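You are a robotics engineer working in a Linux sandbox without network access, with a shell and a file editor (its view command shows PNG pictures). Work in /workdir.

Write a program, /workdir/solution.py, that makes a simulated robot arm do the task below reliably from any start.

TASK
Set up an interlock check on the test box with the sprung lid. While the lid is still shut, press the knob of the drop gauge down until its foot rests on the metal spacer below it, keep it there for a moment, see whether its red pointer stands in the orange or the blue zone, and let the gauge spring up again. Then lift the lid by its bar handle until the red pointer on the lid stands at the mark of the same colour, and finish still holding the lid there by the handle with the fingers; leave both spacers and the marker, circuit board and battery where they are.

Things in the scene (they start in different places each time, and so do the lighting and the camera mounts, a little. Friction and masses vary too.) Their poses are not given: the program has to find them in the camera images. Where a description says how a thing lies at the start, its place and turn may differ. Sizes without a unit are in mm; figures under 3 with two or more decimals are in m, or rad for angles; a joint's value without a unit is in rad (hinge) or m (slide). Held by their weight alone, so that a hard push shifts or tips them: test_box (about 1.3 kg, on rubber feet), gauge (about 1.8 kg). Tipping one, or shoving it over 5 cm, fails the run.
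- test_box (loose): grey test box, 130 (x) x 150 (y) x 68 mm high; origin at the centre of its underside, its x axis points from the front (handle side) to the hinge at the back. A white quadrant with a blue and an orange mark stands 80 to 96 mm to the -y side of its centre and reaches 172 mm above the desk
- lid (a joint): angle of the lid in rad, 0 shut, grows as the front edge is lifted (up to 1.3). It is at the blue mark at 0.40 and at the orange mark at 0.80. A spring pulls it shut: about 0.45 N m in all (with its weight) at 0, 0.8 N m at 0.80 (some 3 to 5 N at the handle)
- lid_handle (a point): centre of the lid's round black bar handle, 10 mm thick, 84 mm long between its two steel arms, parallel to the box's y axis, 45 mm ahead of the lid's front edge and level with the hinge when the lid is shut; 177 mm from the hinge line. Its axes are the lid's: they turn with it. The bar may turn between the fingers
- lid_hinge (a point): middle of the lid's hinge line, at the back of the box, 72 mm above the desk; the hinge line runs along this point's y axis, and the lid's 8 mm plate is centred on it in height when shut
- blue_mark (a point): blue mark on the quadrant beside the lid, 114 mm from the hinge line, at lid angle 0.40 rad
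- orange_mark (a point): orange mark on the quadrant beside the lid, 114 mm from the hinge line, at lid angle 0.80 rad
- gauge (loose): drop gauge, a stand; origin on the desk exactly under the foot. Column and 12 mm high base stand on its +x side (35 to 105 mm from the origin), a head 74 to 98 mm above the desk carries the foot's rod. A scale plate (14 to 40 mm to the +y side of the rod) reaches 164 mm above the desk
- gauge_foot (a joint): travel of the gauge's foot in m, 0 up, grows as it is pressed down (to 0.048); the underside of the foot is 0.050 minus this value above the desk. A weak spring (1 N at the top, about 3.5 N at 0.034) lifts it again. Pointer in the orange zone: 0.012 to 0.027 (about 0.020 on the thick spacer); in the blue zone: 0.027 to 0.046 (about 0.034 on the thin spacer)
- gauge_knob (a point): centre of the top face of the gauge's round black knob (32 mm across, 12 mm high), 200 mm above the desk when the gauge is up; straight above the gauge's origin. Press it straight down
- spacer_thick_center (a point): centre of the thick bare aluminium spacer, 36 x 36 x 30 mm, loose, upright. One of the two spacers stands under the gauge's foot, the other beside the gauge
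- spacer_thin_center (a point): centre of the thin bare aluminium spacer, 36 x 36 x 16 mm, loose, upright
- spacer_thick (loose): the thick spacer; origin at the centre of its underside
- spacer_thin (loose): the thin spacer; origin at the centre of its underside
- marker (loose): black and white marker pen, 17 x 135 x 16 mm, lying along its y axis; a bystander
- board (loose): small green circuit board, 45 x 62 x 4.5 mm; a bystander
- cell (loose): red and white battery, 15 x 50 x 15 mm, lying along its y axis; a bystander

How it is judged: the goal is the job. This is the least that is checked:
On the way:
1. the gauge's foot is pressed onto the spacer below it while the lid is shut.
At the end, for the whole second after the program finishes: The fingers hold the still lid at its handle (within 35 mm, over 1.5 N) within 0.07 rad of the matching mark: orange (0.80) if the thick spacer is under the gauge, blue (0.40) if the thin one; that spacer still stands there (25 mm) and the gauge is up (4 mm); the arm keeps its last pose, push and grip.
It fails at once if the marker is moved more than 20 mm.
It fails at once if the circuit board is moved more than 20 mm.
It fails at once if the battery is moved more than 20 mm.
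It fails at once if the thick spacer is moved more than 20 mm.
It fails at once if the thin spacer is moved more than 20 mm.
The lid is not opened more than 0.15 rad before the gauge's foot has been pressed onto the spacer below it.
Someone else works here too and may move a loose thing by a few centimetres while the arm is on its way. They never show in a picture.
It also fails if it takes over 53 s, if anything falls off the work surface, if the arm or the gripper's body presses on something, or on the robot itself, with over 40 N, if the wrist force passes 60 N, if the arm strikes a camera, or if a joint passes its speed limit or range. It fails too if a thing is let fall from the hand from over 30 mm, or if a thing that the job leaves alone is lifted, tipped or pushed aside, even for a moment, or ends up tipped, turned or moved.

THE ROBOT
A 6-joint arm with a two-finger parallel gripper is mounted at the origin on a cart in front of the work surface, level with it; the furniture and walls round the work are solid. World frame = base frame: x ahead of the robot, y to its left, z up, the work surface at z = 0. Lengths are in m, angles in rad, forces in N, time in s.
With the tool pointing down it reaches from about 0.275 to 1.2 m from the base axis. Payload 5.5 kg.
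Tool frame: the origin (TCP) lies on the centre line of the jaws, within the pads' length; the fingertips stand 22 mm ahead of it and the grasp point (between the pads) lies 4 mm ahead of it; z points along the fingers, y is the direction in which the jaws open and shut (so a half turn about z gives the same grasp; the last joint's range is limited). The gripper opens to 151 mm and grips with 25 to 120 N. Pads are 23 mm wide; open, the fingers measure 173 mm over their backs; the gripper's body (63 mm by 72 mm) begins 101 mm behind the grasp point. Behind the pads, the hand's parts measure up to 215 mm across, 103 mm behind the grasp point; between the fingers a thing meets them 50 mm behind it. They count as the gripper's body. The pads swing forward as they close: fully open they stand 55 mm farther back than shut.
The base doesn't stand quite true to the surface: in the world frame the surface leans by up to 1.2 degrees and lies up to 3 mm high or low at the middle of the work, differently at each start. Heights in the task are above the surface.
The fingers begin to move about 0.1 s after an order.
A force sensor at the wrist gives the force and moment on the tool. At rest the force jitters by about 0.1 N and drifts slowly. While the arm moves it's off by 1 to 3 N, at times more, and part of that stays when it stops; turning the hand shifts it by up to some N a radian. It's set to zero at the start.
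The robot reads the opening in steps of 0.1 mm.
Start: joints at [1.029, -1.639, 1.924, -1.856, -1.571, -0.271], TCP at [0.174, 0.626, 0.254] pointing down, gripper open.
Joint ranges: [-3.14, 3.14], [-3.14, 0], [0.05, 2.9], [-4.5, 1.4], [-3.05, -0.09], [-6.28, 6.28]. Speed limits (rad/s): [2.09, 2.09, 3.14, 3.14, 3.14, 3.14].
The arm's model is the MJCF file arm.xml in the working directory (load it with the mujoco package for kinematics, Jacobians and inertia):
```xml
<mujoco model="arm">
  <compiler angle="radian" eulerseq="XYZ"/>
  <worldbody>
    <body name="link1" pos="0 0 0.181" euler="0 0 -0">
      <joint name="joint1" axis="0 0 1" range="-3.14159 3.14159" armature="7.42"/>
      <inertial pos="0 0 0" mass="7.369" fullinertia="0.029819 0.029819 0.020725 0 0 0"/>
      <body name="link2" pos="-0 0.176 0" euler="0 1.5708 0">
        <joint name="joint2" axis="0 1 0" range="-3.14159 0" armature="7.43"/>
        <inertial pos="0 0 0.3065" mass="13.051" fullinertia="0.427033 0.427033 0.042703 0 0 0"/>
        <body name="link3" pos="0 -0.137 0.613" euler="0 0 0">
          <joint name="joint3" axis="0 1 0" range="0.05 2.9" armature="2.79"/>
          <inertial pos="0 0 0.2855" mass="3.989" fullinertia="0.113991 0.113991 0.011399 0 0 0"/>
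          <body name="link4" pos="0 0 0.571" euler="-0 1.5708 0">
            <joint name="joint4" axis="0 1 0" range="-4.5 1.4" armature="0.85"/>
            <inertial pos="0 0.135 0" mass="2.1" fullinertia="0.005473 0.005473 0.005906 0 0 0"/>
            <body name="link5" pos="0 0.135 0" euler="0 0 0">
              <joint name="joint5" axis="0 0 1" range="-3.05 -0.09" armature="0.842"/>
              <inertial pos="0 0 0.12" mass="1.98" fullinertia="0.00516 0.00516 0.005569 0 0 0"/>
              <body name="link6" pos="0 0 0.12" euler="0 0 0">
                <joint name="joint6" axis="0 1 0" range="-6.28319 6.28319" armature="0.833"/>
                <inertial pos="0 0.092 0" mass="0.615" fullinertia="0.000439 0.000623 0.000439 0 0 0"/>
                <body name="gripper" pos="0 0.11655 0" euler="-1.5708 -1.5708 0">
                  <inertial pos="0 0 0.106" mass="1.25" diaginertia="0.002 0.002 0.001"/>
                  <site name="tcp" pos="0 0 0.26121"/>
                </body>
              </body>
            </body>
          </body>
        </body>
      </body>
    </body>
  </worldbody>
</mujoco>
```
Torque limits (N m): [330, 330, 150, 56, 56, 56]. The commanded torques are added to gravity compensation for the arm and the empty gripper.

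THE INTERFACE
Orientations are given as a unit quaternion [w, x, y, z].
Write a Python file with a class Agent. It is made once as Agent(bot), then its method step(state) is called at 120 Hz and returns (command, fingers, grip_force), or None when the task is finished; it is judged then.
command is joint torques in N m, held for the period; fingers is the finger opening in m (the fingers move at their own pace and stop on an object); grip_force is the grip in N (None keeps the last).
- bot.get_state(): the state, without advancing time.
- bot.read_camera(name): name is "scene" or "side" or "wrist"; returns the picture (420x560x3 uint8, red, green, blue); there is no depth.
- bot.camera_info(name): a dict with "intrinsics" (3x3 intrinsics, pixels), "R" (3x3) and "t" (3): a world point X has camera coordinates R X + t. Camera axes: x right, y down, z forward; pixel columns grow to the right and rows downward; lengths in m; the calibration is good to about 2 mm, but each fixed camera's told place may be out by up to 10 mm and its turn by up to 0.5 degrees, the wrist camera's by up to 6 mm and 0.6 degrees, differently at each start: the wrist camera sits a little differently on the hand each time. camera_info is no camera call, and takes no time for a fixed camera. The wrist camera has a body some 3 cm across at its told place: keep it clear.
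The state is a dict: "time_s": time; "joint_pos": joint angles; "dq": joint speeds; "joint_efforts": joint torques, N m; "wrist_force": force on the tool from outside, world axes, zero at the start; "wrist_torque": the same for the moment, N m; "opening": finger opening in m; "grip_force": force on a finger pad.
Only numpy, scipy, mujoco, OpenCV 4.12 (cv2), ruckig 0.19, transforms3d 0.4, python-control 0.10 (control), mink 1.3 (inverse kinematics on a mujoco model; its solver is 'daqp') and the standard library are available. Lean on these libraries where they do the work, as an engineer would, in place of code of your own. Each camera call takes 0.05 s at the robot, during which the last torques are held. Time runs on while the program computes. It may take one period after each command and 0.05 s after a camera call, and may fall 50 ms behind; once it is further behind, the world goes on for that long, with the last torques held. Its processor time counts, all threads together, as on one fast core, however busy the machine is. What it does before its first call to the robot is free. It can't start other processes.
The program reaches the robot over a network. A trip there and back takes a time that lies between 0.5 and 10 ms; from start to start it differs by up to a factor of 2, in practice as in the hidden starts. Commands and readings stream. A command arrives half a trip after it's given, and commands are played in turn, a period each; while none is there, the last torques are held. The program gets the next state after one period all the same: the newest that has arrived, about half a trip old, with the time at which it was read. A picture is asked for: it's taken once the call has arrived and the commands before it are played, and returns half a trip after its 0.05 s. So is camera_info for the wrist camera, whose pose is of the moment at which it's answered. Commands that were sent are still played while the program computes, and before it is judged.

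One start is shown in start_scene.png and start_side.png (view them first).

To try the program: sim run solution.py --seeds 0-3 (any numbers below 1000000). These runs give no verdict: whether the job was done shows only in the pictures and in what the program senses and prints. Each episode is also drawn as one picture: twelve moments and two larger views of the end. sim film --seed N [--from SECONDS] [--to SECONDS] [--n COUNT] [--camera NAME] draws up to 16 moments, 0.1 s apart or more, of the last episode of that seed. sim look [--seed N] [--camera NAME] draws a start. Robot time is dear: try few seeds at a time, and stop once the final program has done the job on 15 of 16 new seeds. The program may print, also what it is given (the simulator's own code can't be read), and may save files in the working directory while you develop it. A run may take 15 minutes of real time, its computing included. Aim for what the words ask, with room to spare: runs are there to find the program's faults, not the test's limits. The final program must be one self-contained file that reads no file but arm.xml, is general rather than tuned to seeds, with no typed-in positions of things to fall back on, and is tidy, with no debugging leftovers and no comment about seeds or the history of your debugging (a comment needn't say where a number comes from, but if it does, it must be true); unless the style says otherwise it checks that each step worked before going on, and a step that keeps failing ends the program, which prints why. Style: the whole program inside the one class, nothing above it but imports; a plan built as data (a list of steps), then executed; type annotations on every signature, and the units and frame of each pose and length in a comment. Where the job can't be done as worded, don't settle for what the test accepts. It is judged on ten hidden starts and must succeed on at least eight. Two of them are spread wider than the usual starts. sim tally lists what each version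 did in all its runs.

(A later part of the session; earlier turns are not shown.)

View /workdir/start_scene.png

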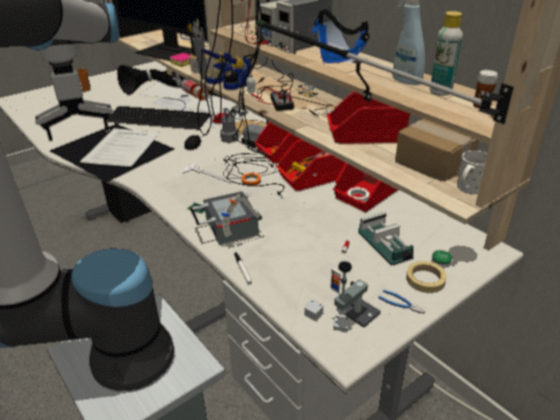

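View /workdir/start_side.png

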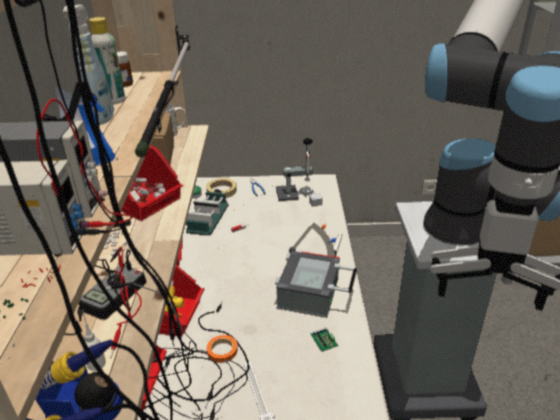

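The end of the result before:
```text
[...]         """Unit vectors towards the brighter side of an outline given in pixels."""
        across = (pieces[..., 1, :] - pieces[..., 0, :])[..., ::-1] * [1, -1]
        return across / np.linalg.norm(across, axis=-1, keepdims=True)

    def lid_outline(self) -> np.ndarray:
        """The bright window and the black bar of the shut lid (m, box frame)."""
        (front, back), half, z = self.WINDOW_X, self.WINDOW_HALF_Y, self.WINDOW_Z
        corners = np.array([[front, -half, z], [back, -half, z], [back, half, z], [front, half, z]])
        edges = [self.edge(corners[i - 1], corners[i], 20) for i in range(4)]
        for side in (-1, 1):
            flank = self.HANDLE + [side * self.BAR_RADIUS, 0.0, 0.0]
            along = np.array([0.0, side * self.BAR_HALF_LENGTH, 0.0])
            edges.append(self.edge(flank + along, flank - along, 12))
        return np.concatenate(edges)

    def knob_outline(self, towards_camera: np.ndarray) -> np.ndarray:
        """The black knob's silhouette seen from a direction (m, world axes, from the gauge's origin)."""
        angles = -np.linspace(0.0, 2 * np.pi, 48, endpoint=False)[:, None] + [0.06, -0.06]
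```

```bash
cd /workdir; sim run solution.py --seeds 101-108 | tee a.log; cat > dev/mont.py <<'E'
import cv2,numpy as np,re,sys
ims=[]
for s,f in re.findall(r'seed (\d+) drawn, picture: (\S+)',open(sys.argv[1]).read()):
    im=cv2.imread(f)[675:];im=np.hstack([im[30:370,60:460],cv2.resize(im[120:340,180:440+0+0][:0].sum() and im or im[120:340,780:1040],(400,340))]);cv2.putText(im,s,(5,20),0,.7,(255,0,255),2);ims.append(im)
cv2.imwrite('m.png',np.vstack([np.hstack(ims[i:i+2]) for i in range(0,len(ims),2)]))
E
python dev/mont.py a.log
```

View /workdir/m.png

```text
seed 101: ran (29.24 s, 0.56 s of it while the program computed)
  peaks (forces smoothed over 0.04 s; joint_speed as a share of its limit): {'wrist_N': 12.14, 'joint_speed': 0.55}
  printed:
    Gauge reads blue: pointer seen at 33.3 mm, knob pressed by 35.0 mm
    Holding the lid: the pointer is +0.000 rad from the blue mark
seed 102: ran (30.14 s, 0.52 s of it while the program computed)
  peaks (forces smoothed over 0.04 s; joint_speed as a share of its limit): {'wrist_N': 10.84, 'joint_speed': 0.55}; upsets: ['test_box was moved 26 mm at 18.9 s']
  printed:
    Gauge reads orange: pointer seen at 19.5 mm, knob pressed by 23.6 mm
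    Holding the lid: the pointer is -0.008 rad from the orange mark
seed 103: ran (30.27 s, 0.51 s of it while the program computed)
  peaks (forces smoothed over 0.04 s; joint_speed as a share of its limit): {'wrist_N': 10.3, 'joint_speed': 0.55}; upsets: ['test_box was moved 18 mm at 18.9 s']
  printed:
    Gauge reads orange: pointer seen at 20.8 mm, knob pressed by 19.5 mm
    Holding the lid: the pointer is -0.012 rad from the orange mark
seed 104: ran (29.5 s, 0.55 s of it while the program computed)
  peaks (forces smoothed over 0.04 s; joint_speed as a share of its limit): {'wrist_N': 11.43, 'joint_speed': 0.55}
  printed:
    Gauge reads blue: pointer seen at 34.8 mm, knob pressed by 34.9 mm
    Holding the lid: the pointer is +0.000 rad from the blue mark
seed 105: ran (30.58 s)
  peaks (forces smoothed over 0.04 s; joint_speed as a share of its limit): {'wrist_N': 10.73, 'joint_speed': 0.55}; upsets: ['test_box was moved 29 mm at 19.3 s']
  printed:
    Gauge reads orange: pointer seen at 19.8 mm, knob pressed by 21.3 mm
    Holding the lid: the pointer is -0.002 rad from the orange mark
seed 106: ran (29.05 s)
  peaks (forces smoothed over 0.04 s; joint_speed as a share of its limit): {'wrist_N': 10.93, 'joint_speed': 0.55}
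  printed:
    Gauge reads blue: pointer seen at 34.3 mm, knob pressed by 36.8 mm
    Holding the lid: the pointer is -0.006 rad from the blue mark
seed 107: ran (29.16 s, 0.12 s of it while the program computed)
  peaks (forces smoothed over 0.04 s; joint_speed as a share of its limit): {'wrist_N': 11.17, 'joint_speed': 0.55}
  printed:
    Gauge reads blue: pointer seen at 34.3 mm, knob pressed by 35.5 mm
    Holding the lid: the pointer is +0.004 rad from the blue mark
seed 108: ran (29.67 s, 0.07 s of it while the program computed)
  peaks (forces smoothed over 0.04 s; joint_speed as a share of its limit): {'wrist_N': 10.09, 'joint_speed': 0.55}; upsets: ['test_box was moved 27 mm at 18.3 s']
  printed:
    Gauge reads orange: pointer seen at 20.3 mm, knob pressed by 20.3 mm
    Holding the lid: the pointer is -0.008 rad from the orange mark
seed 101 drawn, picture: /workdir/pics/film_25_101.png
seed 102 drawn, picture: /workdir/pics/film_25_102.png
seed 103 drawn, picture: /workdir/pics/film_25_103.png
seed 104 drawn, picture: /workdir/pics/film_25_104.png
seed 105 drawn, picture: /workdir/pics/film_25_105.png
seed 106 drawn, picture: /workdir/pics/film_25_106.png
seed 107 drawn, picture: /workdir/pics/film_25_107.png
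seed 108 drawn, picture: /workdir/pics/film_25_108.png
8 run
```

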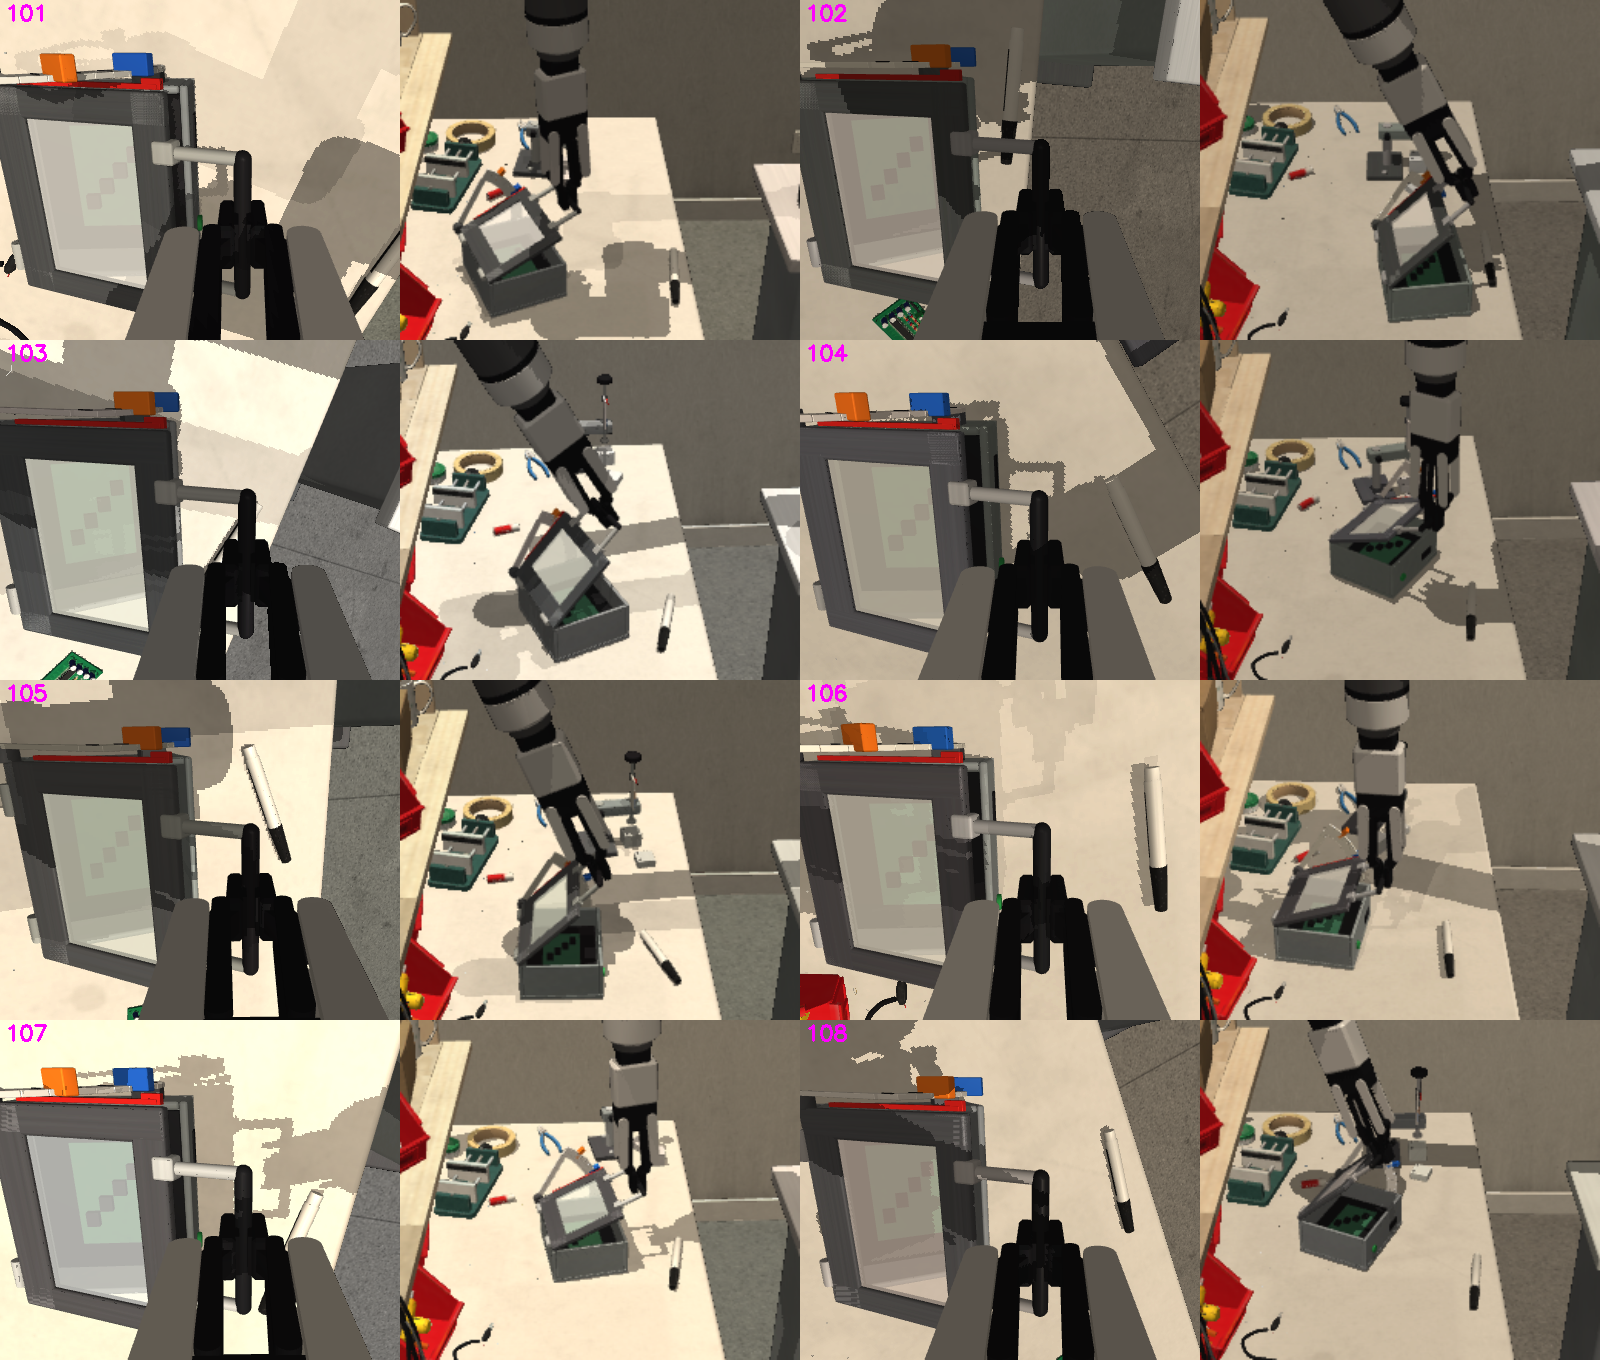

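```bash
cd /workdir; sim run solution.py --seeds 109-116 | tee b.log | grep -v drawn; python dev/mont.py b.log; sim tally
```

View /workdir/m.png

```text
seed 109: ran (29.31 s, 0.17 s of it while the program computed)
  peaks (forces smoothed over 0.04 s; joint_speed as a share of its limit): {'wrist_N': 11.4, 'joint_speed': 0.55}
  printed:
    Gauge reads blue: pointer seen at 33.8 mm, knob pressed by 35.2 mm
    Holding the lid: the pointer is +0.004 rad from the blue mark
seed 110: ran (29.32 s, 0.28 s of it while the program computed)
  peaks (forces smoothed over 0.04 s; joint_speed as a share of its limit): {'wrist_N': 10.97, 'joint_speed': 0.55}
  printed:
    Gauge reads blue: pointer seen at 32.8 mm, knob pressed by 36.7 mm
    Holding the lid: the pointer is +0.000 rad from the blue mark
seed 111: ran (29.24 s, 0.32 s of it while the program computed)
  peaks (forces smoothed over 0.04 s; joint_speed as a share of its limit): {'wrist_N': 12.22, 'joint_speed': 0.55}
  printed:
    Gauge reads blue: pointer seen at 34.0 mm, knob pressed by 35.1 mm
    Holding the lid: the pointer is +0.002 rad from the blue mark
seed 112: ran (30.37 s, 0.22 s of it while the program computed)
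  peaks (forces smoothed over 0.04 s; joint_speed as a share of its limit): {'wrist_N': 10.85, 'joint_speed': 0.55}
  printed:
    Gauge reads orange: pointer seen at 20.0 mm, knob pressed by 20.5 mm
    Holding the lid: the pointer is -0.012 rad from the orange mark
seed 113: ran (30.08 s)
  peaks (forces smoothed over 0.04 s; joint_speed as a share of its limit): {'wrist_N': 10.44, 'joint_speed': 0.55}
  printed:
    Gauge reads orange: pointer seen at 19.8 mm, knob pressed by 21.4 mm
    Holding the lid: the pointer is -0.004 rad from the orange mark
seed 114: ran (30.03 s)
  peaks (forces smoothed over 0.04 s; joint_speed as a share of its limit): {'wrist_N': 10.98, 'joint_speed': 0.55}
  printed:
    Gauge reads orange: pointer seen at 19.3 mm, knob pressed by 21.1 mm
    Holding the lid: the pointer is -0.012 rad from the orange mark
seed 115: ran (29.47 s, 0.11 s of it while the program computed)
  peaks (forces smoothed over 0.04 s; joint_speed as a share of its limit): {'wrist_N': 10.87, 'joint_speed': 0.55}
  printed:
    Gauge reads blue: pointer seen at 34.0 mm, knob pressed by 36.2 mm
    Holding the lid: the pointer is +0.000 rad from the blue mark
seed 116: ran (29.8 s, 0.09 s of it while the program computed)
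  peaks (forces smoothed over 0.04 s; joint_speed as a share of its limit): {'wrist_N': 11.12, 'joint_speed': 0.55}
  printed:
    Gauge reads orange: pointer seen at 19.5 mm, knob pressed by 21.4 mm
    Holding the lid: the pointer is -0.014 rad from the orange mark
8 run
version 1, dev/probe.py: 1 runs, on seeds 0; peak wrist force 0 N, highest fall 0 mm, largest shift of a thing to be left alone 0 mm
version 2, dev/collect.py: 2 runs, on seeds 0-1; peak wrist force 2 N, highest fall 0 mm, largest shift of a thing to be left alone 0 mm
version 3, dev/rec.py: 2 runs, on seeds 0-1; peak wrist force 11 N, highest fall 0 mm, largest shift of a thing to be left alone 0 mm
version 4, dev/rec.py: 1 runs, on seeds 2; peak wrist force 11 N, highest fall 0 mm, largest shift of a thing to be left alone 0 mm
version 5, dev/rec.py: 1 runs, on seeds 2; peak wrist force 12 N, highest fall 0 mm, largest shift of a thing to be left alone 0 mm
version 6, dev/rec.py: 3 runs, on seeds 3-5; peak wrist force 12 N, highest fall 0 mm, largest shift of a thing to be left alone 0 mm
version 7, dev/rec.py: 1 runs, on seeds 1; peak wrist force 13 N, highest fall 0 mm, largest shift of a thing to be left alone 0 mm
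version 8, dev/rec.py: 6 runs, on seeds 7-12; peak wrist force 11 N, highest fall 0 mm, largest shift of a thing to be left alone 0 mm
version 9, solution.py as it stands: 16 runs, on seeds 101-116; peak wrist force 12 N, highest fall 0 mm, largest shift of a thing to be left alone 0 mm
```

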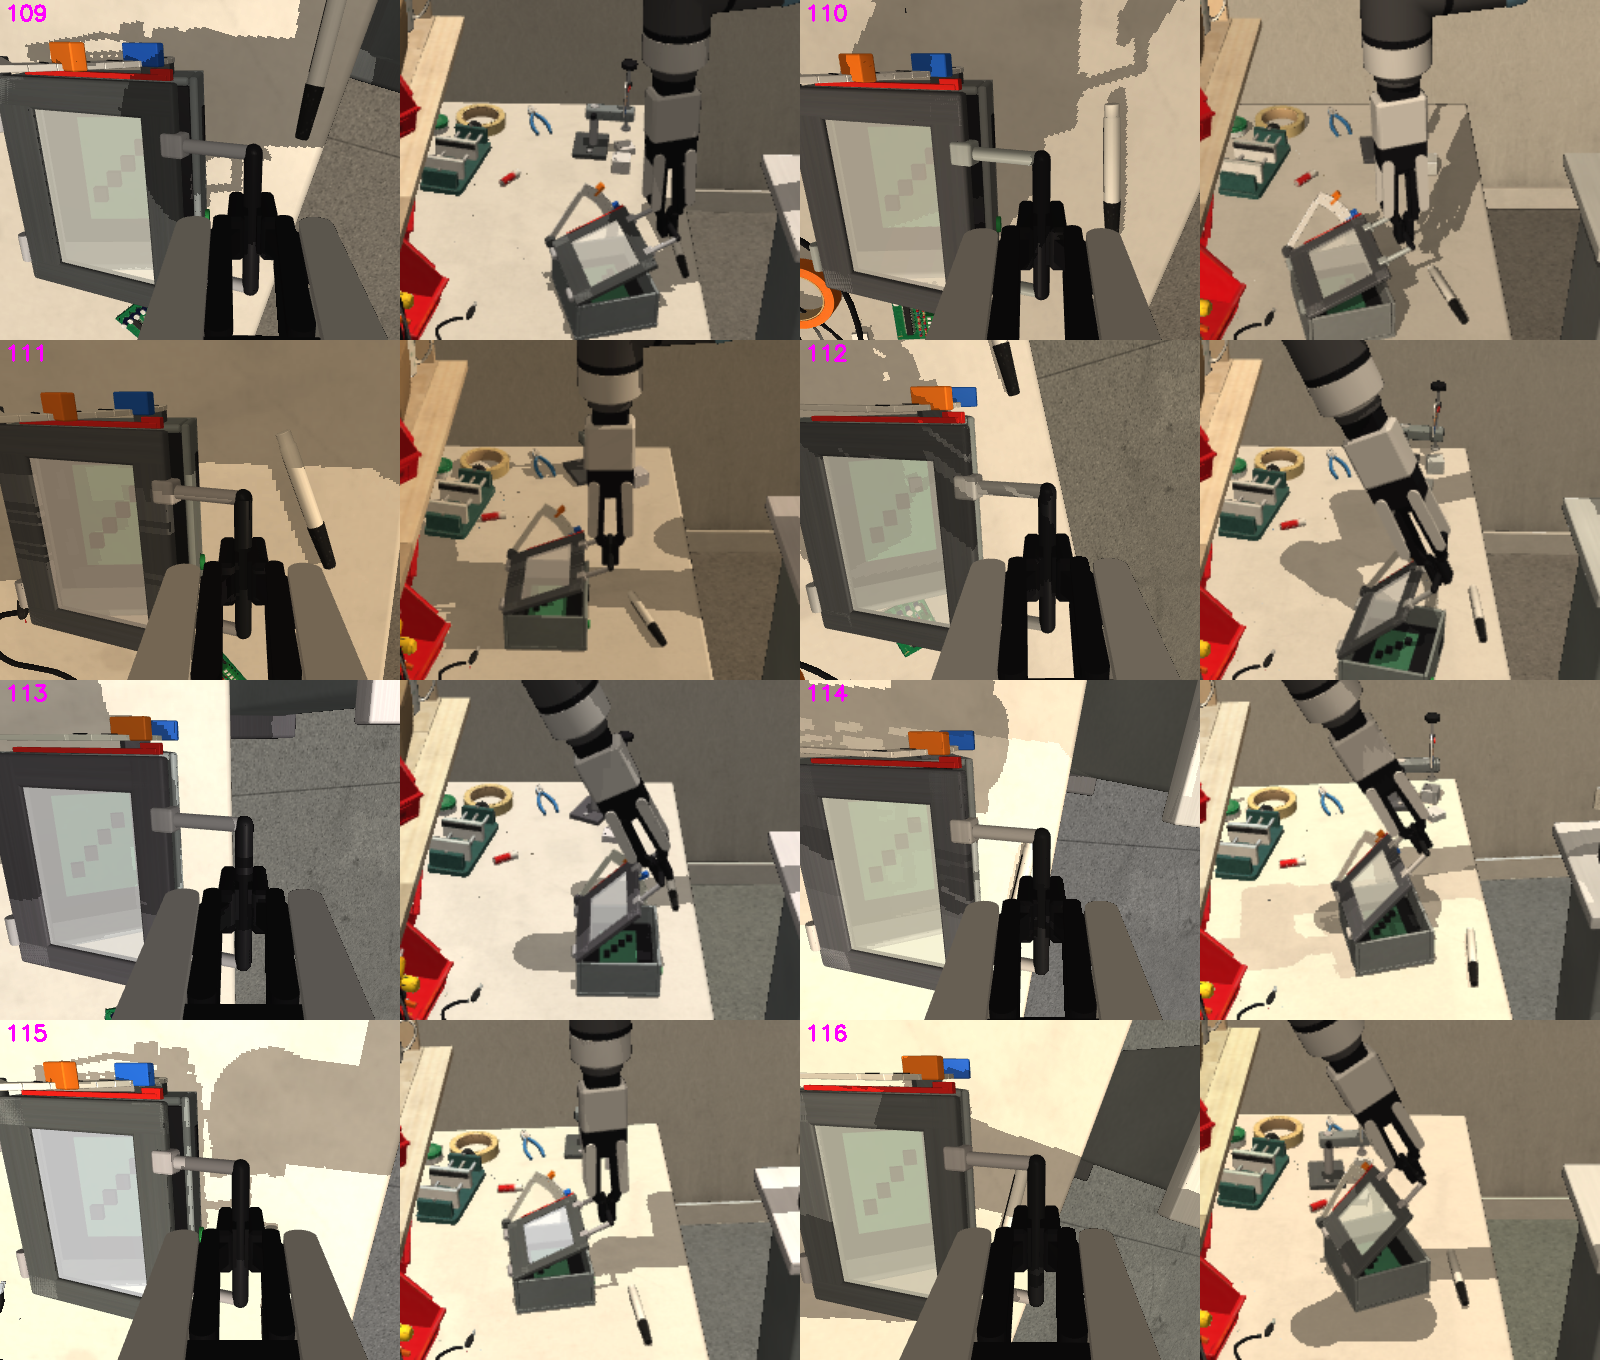

